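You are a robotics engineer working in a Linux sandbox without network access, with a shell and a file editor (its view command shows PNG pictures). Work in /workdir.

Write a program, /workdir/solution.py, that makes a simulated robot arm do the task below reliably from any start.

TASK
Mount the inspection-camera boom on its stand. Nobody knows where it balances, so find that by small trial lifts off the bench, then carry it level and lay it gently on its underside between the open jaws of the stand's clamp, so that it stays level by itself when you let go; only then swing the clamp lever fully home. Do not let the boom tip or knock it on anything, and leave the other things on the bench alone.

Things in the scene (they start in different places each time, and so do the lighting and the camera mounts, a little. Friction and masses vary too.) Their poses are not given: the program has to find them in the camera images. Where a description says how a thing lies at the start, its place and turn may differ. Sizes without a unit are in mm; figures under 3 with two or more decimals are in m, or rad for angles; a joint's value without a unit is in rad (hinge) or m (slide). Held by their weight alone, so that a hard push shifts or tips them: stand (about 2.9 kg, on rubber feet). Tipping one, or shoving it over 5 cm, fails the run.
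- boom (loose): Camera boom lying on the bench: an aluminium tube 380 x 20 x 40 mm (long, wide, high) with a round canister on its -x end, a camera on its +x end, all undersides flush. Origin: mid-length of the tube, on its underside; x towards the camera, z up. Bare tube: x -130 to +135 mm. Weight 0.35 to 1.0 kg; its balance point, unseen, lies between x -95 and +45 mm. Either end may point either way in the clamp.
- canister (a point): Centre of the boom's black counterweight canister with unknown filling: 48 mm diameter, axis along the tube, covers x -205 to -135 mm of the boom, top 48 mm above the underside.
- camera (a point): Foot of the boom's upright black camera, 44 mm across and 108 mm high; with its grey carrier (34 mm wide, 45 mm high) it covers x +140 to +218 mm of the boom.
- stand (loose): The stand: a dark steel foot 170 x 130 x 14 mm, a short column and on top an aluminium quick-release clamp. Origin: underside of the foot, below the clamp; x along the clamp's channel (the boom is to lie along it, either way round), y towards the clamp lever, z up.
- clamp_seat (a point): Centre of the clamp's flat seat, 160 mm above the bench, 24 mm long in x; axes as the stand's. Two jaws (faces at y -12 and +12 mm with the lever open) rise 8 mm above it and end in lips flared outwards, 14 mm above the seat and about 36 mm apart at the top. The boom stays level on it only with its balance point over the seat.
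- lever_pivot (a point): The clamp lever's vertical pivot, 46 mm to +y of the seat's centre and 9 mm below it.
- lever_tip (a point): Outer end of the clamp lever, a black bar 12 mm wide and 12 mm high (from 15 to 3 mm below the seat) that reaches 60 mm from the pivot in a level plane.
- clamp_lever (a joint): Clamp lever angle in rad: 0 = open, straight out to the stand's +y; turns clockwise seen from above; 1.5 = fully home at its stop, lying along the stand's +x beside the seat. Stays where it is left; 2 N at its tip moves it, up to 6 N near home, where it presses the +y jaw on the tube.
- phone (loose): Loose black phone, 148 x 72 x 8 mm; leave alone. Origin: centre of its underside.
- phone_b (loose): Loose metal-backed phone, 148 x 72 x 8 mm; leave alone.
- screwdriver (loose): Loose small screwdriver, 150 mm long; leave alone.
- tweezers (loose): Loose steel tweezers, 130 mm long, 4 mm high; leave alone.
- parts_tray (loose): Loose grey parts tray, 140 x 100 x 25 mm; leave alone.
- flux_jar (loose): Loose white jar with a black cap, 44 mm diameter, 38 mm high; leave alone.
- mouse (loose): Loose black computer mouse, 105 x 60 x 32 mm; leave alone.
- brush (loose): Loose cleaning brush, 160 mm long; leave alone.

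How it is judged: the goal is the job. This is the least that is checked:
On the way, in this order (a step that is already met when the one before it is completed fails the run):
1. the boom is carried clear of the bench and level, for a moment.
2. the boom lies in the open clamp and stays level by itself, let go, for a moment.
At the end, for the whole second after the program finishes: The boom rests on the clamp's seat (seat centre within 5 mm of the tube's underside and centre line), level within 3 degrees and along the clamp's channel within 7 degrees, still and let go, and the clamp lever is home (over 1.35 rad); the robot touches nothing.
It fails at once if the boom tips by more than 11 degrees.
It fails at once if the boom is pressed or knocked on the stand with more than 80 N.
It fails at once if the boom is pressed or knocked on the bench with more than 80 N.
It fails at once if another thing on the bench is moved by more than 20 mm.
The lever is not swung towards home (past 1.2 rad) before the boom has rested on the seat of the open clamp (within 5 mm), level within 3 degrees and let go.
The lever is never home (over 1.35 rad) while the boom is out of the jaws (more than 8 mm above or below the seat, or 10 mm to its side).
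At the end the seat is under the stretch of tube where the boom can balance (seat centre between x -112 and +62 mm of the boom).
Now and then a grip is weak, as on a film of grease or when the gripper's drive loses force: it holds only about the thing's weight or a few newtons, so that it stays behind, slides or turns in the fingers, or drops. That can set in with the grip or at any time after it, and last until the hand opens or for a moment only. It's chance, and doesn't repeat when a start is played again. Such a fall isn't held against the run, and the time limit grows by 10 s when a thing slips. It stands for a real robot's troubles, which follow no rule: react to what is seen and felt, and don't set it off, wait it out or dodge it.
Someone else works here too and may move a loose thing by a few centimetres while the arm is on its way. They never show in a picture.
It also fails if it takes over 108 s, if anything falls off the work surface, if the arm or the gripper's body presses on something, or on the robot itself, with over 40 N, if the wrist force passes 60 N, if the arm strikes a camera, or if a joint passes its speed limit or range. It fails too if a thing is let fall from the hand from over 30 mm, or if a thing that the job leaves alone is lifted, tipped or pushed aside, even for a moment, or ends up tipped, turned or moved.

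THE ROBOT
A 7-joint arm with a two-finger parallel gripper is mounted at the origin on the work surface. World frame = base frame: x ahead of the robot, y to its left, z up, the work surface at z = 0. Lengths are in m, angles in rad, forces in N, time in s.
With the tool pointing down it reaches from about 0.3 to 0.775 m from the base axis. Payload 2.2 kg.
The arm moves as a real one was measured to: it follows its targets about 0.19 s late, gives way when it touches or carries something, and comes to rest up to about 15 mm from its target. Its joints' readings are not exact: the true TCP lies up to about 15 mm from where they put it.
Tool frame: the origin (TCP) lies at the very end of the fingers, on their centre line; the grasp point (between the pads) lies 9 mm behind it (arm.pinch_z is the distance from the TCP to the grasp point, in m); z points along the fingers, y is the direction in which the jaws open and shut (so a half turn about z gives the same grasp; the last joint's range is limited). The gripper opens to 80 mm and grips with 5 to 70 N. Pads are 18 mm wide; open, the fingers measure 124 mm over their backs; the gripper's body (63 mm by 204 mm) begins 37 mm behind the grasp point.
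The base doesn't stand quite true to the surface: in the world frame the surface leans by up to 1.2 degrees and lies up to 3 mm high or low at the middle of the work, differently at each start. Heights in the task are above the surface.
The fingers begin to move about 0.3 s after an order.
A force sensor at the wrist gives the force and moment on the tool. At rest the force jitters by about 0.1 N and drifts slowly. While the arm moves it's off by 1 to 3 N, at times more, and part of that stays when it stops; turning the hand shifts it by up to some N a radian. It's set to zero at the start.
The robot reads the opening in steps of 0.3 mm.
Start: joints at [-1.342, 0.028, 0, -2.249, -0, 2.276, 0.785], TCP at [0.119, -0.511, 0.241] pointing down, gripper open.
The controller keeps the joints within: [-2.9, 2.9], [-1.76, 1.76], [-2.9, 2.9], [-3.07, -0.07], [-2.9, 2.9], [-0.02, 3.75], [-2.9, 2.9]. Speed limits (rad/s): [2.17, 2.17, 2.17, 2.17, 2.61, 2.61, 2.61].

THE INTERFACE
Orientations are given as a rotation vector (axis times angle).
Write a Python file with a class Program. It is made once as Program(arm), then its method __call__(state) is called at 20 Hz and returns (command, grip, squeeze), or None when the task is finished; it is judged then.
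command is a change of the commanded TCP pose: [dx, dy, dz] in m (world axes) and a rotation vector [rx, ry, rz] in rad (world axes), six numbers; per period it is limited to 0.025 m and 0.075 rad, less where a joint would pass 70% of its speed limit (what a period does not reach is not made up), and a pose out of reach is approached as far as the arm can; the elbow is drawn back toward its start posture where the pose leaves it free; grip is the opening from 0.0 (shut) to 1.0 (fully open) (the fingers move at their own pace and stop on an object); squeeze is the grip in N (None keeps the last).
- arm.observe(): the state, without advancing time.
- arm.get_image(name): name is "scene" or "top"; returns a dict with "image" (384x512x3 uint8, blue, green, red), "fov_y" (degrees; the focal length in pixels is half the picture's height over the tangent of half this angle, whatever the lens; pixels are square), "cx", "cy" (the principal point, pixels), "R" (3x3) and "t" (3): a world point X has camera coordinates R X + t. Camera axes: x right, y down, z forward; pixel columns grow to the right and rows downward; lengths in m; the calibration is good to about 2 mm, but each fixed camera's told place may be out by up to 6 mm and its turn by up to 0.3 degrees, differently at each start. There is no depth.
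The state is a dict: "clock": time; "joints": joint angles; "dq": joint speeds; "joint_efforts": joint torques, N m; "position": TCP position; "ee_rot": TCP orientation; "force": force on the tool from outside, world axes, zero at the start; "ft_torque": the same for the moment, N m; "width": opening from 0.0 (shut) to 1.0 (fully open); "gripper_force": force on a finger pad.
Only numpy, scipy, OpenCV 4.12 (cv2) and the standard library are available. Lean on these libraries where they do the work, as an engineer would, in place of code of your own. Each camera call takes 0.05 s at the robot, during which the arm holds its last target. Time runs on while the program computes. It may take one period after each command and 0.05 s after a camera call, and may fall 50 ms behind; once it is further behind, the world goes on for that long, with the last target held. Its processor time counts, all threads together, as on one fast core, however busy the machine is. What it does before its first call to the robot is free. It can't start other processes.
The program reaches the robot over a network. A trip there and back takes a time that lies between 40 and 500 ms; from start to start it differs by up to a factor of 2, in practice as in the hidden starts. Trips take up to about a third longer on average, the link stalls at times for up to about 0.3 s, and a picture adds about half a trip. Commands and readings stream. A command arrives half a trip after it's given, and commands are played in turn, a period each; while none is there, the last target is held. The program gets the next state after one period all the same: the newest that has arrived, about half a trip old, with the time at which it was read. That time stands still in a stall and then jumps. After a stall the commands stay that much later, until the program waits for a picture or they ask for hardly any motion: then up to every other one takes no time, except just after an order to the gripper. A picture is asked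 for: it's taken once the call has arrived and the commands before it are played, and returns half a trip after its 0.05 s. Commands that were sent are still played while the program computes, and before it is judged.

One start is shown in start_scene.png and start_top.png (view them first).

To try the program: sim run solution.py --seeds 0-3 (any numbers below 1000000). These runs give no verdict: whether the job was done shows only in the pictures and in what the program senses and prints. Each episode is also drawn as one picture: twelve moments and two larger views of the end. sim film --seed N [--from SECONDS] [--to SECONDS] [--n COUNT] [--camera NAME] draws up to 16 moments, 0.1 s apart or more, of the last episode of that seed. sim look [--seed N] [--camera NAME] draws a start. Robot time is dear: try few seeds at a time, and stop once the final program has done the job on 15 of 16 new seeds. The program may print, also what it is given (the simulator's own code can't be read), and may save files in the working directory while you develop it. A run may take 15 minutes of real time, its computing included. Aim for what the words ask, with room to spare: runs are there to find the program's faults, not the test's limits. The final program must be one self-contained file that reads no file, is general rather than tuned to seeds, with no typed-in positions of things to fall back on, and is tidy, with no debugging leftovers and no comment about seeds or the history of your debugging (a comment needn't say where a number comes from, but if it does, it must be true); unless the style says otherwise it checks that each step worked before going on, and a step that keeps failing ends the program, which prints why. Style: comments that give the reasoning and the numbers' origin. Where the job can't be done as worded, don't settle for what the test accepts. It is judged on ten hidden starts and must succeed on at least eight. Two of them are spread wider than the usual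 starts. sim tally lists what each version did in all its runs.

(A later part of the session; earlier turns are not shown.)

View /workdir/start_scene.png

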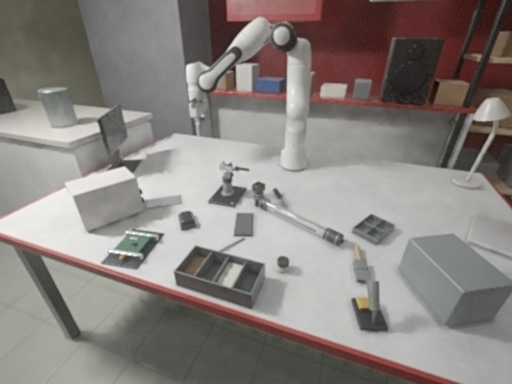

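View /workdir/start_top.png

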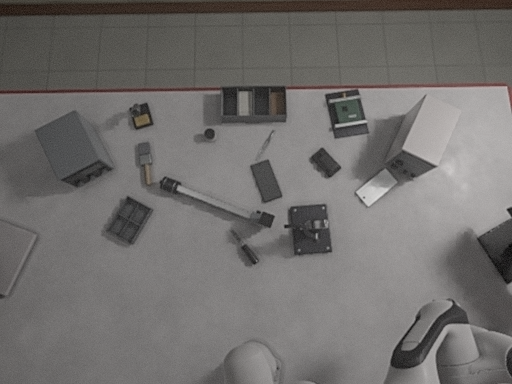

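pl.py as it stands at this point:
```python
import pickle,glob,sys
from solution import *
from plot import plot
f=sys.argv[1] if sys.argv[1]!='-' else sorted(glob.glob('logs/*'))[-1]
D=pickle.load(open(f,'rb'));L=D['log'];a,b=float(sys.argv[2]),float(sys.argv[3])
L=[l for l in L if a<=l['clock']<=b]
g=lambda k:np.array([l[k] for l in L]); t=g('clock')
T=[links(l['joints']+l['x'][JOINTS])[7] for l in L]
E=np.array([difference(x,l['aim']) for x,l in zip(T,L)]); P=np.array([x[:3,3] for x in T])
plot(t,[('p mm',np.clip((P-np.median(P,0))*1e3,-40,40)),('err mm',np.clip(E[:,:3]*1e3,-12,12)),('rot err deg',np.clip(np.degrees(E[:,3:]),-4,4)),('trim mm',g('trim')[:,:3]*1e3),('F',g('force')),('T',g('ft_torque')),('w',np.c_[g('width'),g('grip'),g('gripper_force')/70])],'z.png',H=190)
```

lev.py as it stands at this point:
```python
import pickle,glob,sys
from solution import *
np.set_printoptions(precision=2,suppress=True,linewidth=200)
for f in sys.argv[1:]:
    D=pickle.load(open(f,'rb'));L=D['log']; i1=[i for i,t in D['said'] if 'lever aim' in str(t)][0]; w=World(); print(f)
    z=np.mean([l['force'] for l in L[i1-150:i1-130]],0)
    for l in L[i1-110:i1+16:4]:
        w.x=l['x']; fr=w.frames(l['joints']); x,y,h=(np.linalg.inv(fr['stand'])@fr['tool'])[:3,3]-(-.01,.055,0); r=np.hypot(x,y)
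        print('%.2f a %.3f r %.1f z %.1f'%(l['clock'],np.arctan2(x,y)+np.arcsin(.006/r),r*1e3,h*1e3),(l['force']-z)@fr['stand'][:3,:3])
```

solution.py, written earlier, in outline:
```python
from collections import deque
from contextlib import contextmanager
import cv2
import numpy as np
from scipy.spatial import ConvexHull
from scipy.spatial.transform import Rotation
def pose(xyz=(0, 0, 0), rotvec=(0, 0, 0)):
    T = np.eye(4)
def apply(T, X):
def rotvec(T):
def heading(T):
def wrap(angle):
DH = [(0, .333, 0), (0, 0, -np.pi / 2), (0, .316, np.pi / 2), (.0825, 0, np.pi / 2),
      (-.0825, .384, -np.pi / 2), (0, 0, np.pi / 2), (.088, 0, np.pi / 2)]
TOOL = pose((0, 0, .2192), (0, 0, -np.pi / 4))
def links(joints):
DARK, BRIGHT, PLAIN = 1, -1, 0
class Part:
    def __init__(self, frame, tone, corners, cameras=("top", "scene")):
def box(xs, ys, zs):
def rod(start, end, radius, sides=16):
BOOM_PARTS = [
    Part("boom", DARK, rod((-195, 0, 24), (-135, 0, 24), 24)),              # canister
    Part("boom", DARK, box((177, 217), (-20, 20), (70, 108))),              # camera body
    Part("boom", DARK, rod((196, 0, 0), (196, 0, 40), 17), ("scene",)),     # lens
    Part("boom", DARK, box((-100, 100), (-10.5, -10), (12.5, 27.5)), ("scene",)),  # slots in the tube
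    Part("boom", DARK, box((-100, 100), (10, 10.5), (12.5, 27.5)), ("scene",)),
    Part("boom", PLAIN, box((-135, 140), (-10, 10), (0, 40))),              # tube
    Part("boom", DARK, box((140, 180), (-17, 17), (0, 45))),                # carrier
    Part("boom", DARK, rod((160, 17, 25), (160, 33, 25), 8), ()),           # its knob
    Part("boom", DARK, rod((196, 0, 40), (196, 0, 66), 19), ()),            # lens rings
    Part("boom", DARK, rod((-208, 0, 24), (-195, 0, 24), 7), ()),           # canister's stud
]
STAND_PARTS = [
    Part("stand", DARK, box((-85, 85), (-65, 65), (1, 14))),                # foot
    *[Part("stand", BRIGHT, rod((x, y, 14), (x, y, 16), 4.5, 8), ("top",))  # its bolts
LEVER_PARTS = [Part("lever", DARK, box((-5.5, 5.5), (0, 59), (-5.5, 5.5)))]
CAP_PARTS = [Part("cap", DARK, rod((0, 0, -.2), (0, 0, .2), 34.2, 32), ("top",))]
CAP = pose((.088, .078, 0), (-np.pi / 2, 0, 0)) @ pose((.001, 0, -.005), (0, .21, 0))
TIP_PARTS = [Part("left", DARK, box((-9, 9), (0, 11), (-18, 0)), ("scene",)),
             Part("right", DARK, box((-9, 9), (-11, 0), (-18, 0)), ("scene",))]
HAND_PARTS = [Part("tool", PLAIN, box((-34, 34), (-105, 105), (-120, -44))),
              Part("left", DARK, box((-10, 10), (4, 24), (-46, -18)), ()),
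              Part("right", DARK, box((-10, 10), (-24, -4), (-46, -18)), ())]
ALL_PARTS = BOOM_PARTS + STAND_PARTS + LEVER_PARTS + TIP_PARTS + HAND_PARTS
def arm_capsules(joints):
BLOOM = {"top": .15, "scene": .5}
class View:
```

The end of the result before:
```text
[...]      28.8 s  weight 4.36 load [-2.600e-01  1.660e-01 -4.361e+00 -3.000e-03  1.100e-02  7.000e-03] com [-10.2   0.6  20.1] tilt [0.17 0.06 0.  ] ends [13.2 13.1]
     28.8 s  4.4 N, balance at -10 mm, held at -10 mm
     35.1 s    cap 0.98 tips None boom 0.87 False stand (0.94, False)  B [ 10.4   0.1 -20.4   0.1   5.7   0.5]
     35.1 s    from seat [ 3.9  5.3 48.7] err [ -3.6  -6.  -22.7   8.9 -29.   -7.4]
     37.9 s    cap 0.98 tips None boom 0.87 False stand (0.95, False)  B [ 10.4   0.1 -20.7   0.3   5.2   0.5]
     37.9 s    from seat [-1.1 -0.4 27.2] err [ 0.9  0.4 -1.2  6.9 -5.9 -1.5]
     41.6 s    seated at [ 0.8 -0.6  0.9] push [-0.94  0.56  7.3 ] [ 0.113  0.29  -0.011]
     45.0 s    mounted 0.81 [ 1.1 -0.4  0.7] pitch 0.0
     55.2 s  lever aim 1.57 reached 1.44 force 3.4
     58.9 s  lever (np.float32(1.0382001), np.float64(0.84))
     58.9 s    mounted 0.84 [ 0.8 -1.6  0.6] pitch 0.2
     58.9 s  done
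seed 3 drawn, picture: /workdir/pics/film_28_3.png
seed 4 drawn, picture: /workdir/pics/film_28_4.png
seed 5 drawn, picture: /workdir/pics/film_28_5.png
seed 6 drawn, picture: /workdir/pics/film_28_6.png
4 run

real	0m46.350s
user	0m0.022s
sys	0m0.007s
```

```bash
cd /workdir; python3 pl.py logs/r2142481_69.pkl 8 60; for f in 2142481_69 2142484_688; do python3 lev.py logs/r$f.pkl | tail -16; done
```

View /workdir/z.png

View /workdir/pics/film_28_6.png

```text
52.89 a 0.573 r 47.3 z 143.4 [-2.25  0.98  1.1 ]
53.07 a 0.644 r 47.1 z 143.4 [-1.94  0.91  0.68]
53.29 a 0.764 r 46.7 z 143.4 [-1.75  1.49  1.04]
53.49 a 0.884 r 46.5 z 143.3 [-1.25  2.13  0.8 ]
53.63 a 0.966 r 46.4 z 143.3 [-1.78  2.04  1.31]
53.88 a 1.103 r 46.4 z 143.3 [-1.88  1.53  0.97]
54.06 a 1.196 r 46.4 z 143.3 [-2.13  1.84  0.93]
54.29 a 1.319 r 46.4 z 143.3 [-2.21  1.72  1.17]
54.49 a 1.420 r 46.5 z 143.3 [-2.25  1.83  1.26]
54.67 a 1.483 r 46.8 z 143.1 [-2.52  1.82  1.25]
54.87 a 1.500 r 47.6 z 142.7 [-2.57  1.79  1.02]
55.09 a 1.510 r 48.0 z 142.5 [-3.14  2.92  1.35]
55.29 a 1.512 r 47.9 z 142.5 [-3.34  3.36  1.81]
55.49 a 1.514 r 47.9 z 142.6 [-3.67  4.04  1.73]
55.69 a 1.516 r 47.9 z 142.6 [-4.02  4.2   2.15]
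55.88 a 1.502 r 48.4 z 142.6 [-0.28 -0.55  0.06]
57.52 a 0.999 r 46.4 z 142.3 [-2.46  0.69  0.27]
57.70 a 1.084 r 47.2 z 142.2 [-2.62  1.13  0.55]
57.92 a 1.172 r 48.3 z 142.1 [-2.08  0.76  0.56]
58.11 a 1.254 r 49.0 z 142.1 [-2.51  0.86  0.12]
58.28 a 1.336 r 49.5 z 142.1 [-2.42  1.09  0.39]
58.54 a 1.409 r 50.5 z 142.0 [-2.17  1.44  0.26]
58.71 a 1.424 r 50.9 z 142.0 [-1.9   1.75  0.48]
58.94 a 1.450 r 50.8 z 142.1 [-1.74  1.99  0.55]
59.13 a 1.471 r 50.8 z 142.1 [-1.88  1.89  0.38]
59.33 a 1.492 r 50.7 z 142.1 [-1.87  2.12  0.32]
59.53 a 1.514 r 50.7 z 142.2 [-1.22  2.25  0.13]
59.73 a 1.520 r 50.7 z 142.1 [-1.58  3.12  0.25]
59.94 a 1.522 r 50.6 z 142.1 [-1.55  3.92  0.35]
60.15 a 1.524 r 50.6 z 142.2 [-1.58  4.41  0.24]
60.33 a 1.525 r 50.6 z 142.2 [-2.    5.04  0.53]
60.45 a 1.524 r 50.7 z 142.2 [-2.38  4.29  0.18]
```

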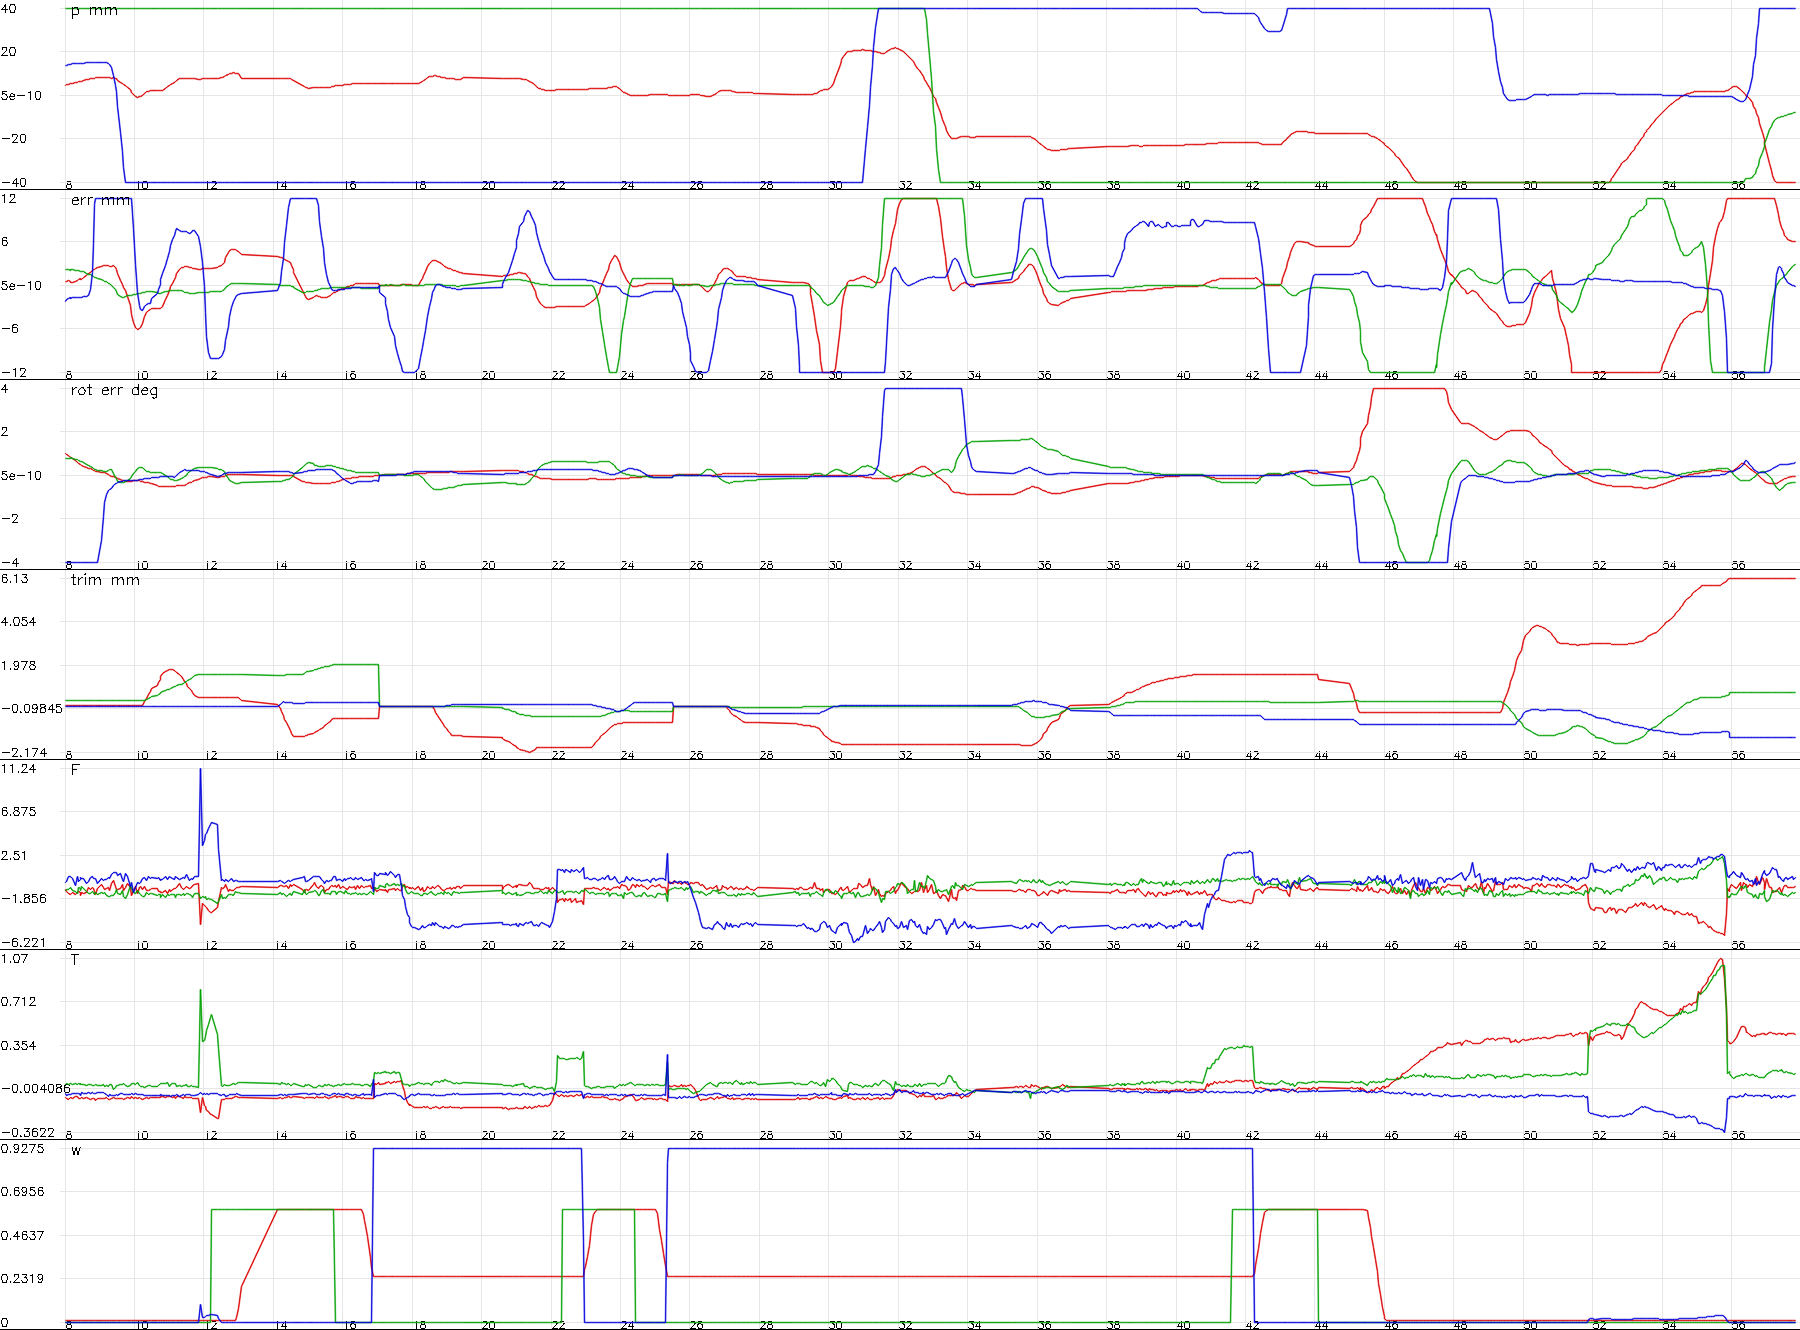

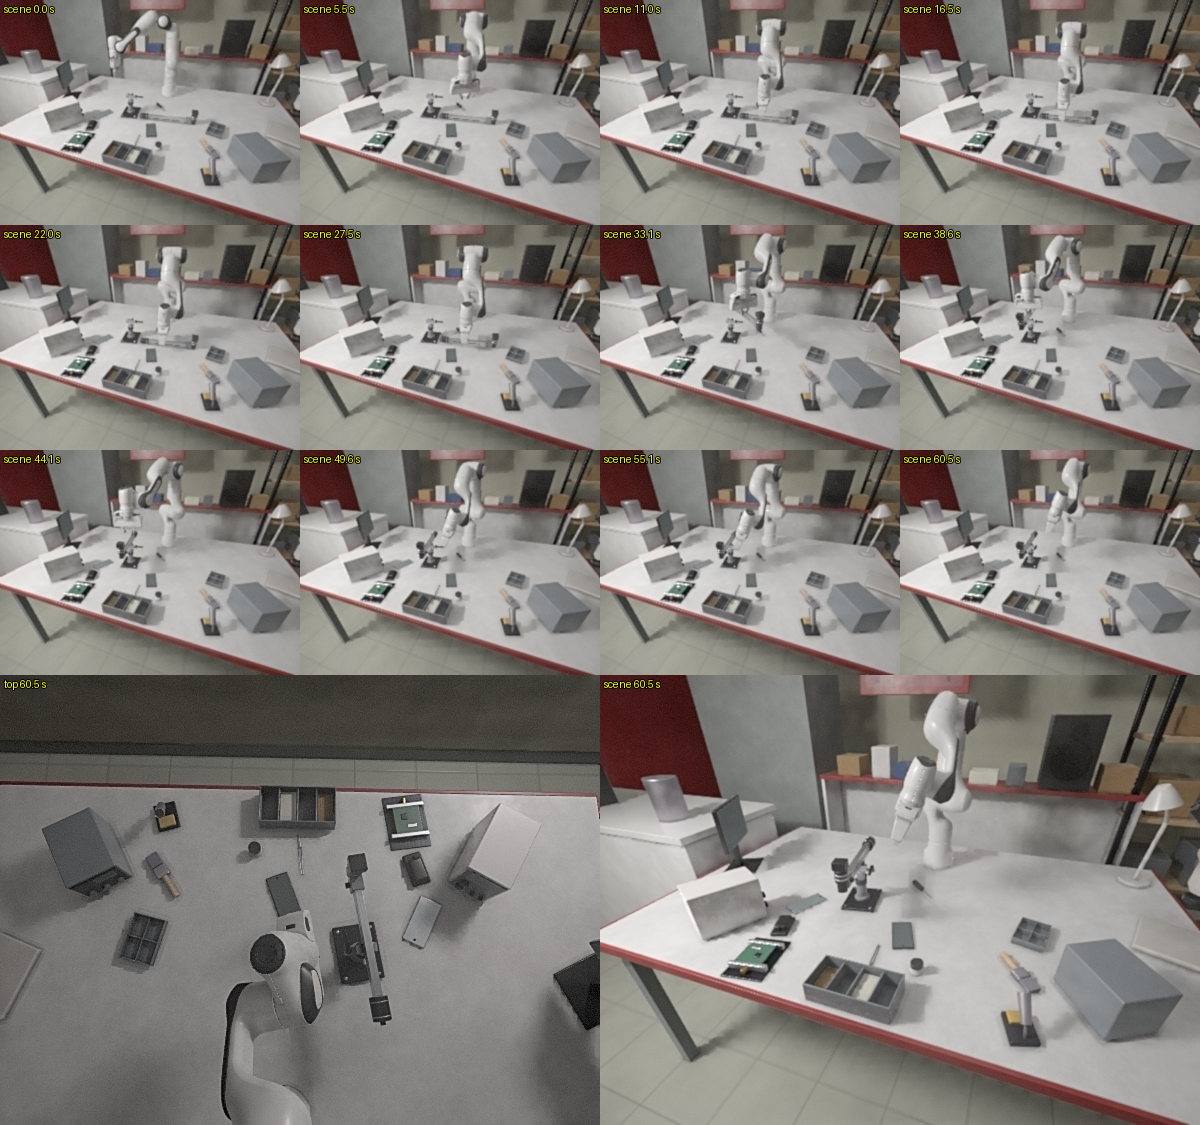

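```bash
cd /workdir; cat > cal.py <<'E'
import solution as S; S.SIZE=39
from solution import *
import pickle,glob,re,sys
np.set_printoptions(precision=1,suppress=True,linewidth=200)
class W2(World):
    def __init__(s,c,Pc):
        s.x=np.zeros(39); s.held=False
        s.P=np.diag(np.r_[2 * ([.0035] * 3 + [.003] * 3), .002, .01, .01, [.006] * 7,np.zeros(3), .01, np.zeros(13)]**2); s.x[32:]=c; s.P[32:,32:]=Pc
    def frames(s,j,gap=0.,x=None):
        x=s.x if x is None else x; f=World.frames(s,j,gap,x); c=x[32:]
        f['cap']=f['cap']@pose(c[:3],(0,c[3],0))@np.diag([1+c[4],1+c[5],1,1])
        for k in('left','right'): f[k]=f[k]@pose((0,0,c[6]))
        return f
    def hand_over(s,held,j):
        sl=s.slopes
        s.slopes=lambda fn,x: sl(lambda x:np.r_[fn(x),x[32:]],x)
        World.hand_over(s,held,j); del s.slopes
c=np.zeros(7); Pc=np.diag(np.r_[.003,.002,.005,.08,.03,.02,.003]**2)*float(sys.argv[1])
for f in sorted(glob.glob('logs/*'))[1:]:
    D=pickle.load(open(f,'rb')); L=D['log']; w=W2(c,Pc); out=[]; i0=0
    touch=next(i for i in range(120,len(L)) if L[i]['width']<.05 and L[i]['force'][2]-L[i-6]['force'][2]>2.5)+2
    for k,l in enumerate(D['looks'][:-2]):
        V=[View(nm,s,l['st']) for nm,s in zip(('top','scene'),l['shots'])]
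        if k==0: w.find(V,'stand'); w.find(V,'boom'); continue
        for i in range(max(i0,1),l['i']):
            if L[i]['held']!=L[i-1]['held']: w.hand_over(L[i]['held'],L[i]['joints'])
        i0=l['i']; w.loosen(JOINTS,float(sys.argv[2])); j0=w.frames(l['st']['joints'])['tool'][:3,3]
        w.fit(V,CAP_PARTS,[],reach=8,least=.6); w.track(V,SLOTS['stand'],MOVED,STAND_PARTS+LEVER_PARTS)
        if w.held: b=w.x[BOOM].copy(); w.loosen(SLID,(.0002,.0002,.004)); w.track(V,SLID,(.01,.02,.2),BOOM_PARTS)
        else: w.track(V,SLOTS['boom'],MOVED,BOOM_PARTS)
        if k==1: w.fit(V,TIP_PARTS,least=.5)
        if k==2:
            def cl(x):
                fr=w.frames(L[touch]['joints'],x=x); return (np.linalg.inv(fr['boom'])@fr['tool'])[2,3]-.04
            out.append(round(cl(w.x)*1e3,1)); w.tell(cl,.0007)
        out.append((w.frames(l['st']['joints'])['tool'][:3,3]-j0)*1e3)
    c=w.x[32:].copy(); Pc=w.P[32:,32:].copy(); print(c*1e3,'|',*out)
print(np.sqrt(abs(np.diag(Pc)))*1e3)
E
python3 cal.py 1 .0007 & python3 cal.py 0 .0007 > o0; wait; cat o0
cat > lv.py <<'E'
import pickle,sys,glob
from solution import *
r=[]
for f in sys.argv[1:]:
    D=pickle.load(open(f,'rb')); l=D['looks'][-1]; w=World(); w.x=D['log'][-1]['x']; col=[]
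    for nm,s in zip(('top','scene'),l['shots']):
        v=View(nm,s,l['st']); fr=w.seen_from(v); u=v.pixels(apply(fr['stand'],(.02,.03,.15))); k=6
        M=np.array([[k,0,120-k*u[0]],[0,k,120-k*u[1]]]); im=cv2.cvtColor(np.clip(cv2.warpAffine(v.shade,M,(240,240),flags=cv2.INTER_CUBIC)**.7*230,0,255).astype('uint8'),8)
        for a,c in((1.5,(0,255,0)),(1.35,(0,0,255))):
            p=v.pixels(apply(fr['stand'],(.066*np.sin(a),.046+.066*np.cos(a),.151)))@M[:,:2].T+M[:,2]; cv2.circle(im,(int(p[0]),int(p[1])),2,c,-1)
        col.append(im)
    r.append(np.vstack(col))
while len(r)%8: r.append(0*r[0])
cv2.imwrite('z.png',np.vstack([np.hstack(r[i:i+8]) for i in range(0,len(r),8)]))
E
python3 lv.py $(ls logs/* | tail -6)
```

View /workdir/z.png

```text
[ -1.5  -2.6   1.9 -16.4   5.8 -11.9  -1.3] | [-1.5  3.5 -0.8] 3.8 [-3.2 -0.6 -3.1] [ 0.6 -1.1  0.1] [-0.2  0.2 -0.1] [0.3 2.4 1. ] [0.2 0.4 0.2]
[ -2.4  -2.2   1.3 -22.2   7.4 -10.   -1.9] | [-1.3  2.6 -1.7] 2.3 [-1.2  0.2 -1.5] [-0.4 -1.6  0.1] [ 0.3 -0.3  0.2] [-2.3  5.9 -1. ] [-0.2 -0.5  0. ]
[ -3.1  -2.2   1.8 -13.8  11.5  -8.3  -1.9] | [-1.8  1.8 -2.4] 2.6 [-1.1 -0.  -1.3] [-0.3 -0.5 -0. ] [-0.2 -0.1 -0.1] [ 0.6  4.5 -0.8] [0.2 0.  0.1]
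[ -3.3  -2.2   3.    5.8  17.1 -10.1  -2.3] | [-2.3  2.8 -3. ] 2.0 [-1.6 -0.2 -1.6] [-0.4 -0.9 -0.3] [-0.1  0.1 -0. ] [1.2 0.7 0.2] [0.5 0.4 0.3]
[ -3.1  -2.1   2.8  16.3  21.3 -10.9  -2.4] | [-0.7  1.1 -0.8] -0.1 [-0.1  0.1 -0. ] [-1.8 -1.8 -1. ] [ 1.2  3.6 -1.6] [0.3 0.4 0. ]
[ -3.1  -2.3   2.5  20.4  23.6 -11.8  -2.3] | [-3.9  3.6 -5.2] 0.6 [-0.4  0.2 -0.3] [-0.6 -0.1 -0.3] [-0.2  0.2  0.1] [-1.  -0.6 -0.4] [-0.2 -0.  -0.3]
[ 0.9  0.4  1.1 13.   7.   2.5  0.8]
[0. 0. 0. 0. 0. 0. 0.] | [-1.4  3.  -1.4] 3.3 [-1.7 -0.1 -1.9] [ 0.7 -0.3  0.4] [-0.2  0.1 -0.1] [-0.9  2.8  0.5] [0.3 0.4 0.2]
[0. 0. 0. 0. 0. 0. 0.] | [-2.3  0.9 -2.1] 2.5 [-0.7  0.2 -1.1] [-0.5 -0.5  0. ] [ 0.3 -0.3  0.2] [-1.3  6.9  0.1] [-0.2 -0.4  0.1]
[0. 0. 0. 0. 0. 0. 0.] | [-1.   0.4 -1.3] 4.2 [-1.7  0.  -2.2] [1.1 0.4 0.6] [-0.1 -0.1  0. ] [-0.2  5.7 -1.2] [0.2 0.1 0.1]
[0. 0. 0. 0. 0. 0. 0.] | [-0.5  2.6 -1.3] 3.7 [-2.1 -0.3 -2.7] [-0.7 -0.1 -0.4] [-0.1  0.2  0.1] [0.7 0.8 0.3] [0.6 0.6 0.4]
[0. 0. 0. 0. 0. 0. 0.] | [0.3 0.1 0.3] 1.4 [-0.7 -0.  -0.8] [-1.7 -1.1 -1. ] [ 0.9  4.7 -1.6] [0.3 0.4 0. ]
[0. 0. 0. 0. 0. 0. 0.] | [-1.8 -0.6 -2.3] 3.4 [-1.6  0.5 -2.9] [-2.4  0.9 -1. ] [-0.2  0.8  0.2] [-1.7 -0.4 -0.7] [-0.1  0.2 -0.2]
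[0. 0. 0. 0. 0. 0. 0.]
/workdir/lv.py:8: RuntimeWarning: invalid value encountered in power
  M=np.array([[k,0,120-k*u[0]],[0,k,120-k*u[1]]]); im=cv2.cvtColor(np.clip(cv2.warpAffine(v.shade,M,(240,240),flags=cv2.INTER_CUBIC)**.7*230,0,255).astype('uint8'),8)
/workdir/lv.py:8: RuntimeWarning: invalid value encountered in cast
  M=np.array([[k,0,120-k*u[0]],[0,k,120-k*u[1]]]); im=cv2.cvtColor(np.clip(cv2.warpAffine(v.shade,M,(240,240),flags=cv2.INTER_CUBIC)**.7*230,0,255).astype('uint8'),8)
```

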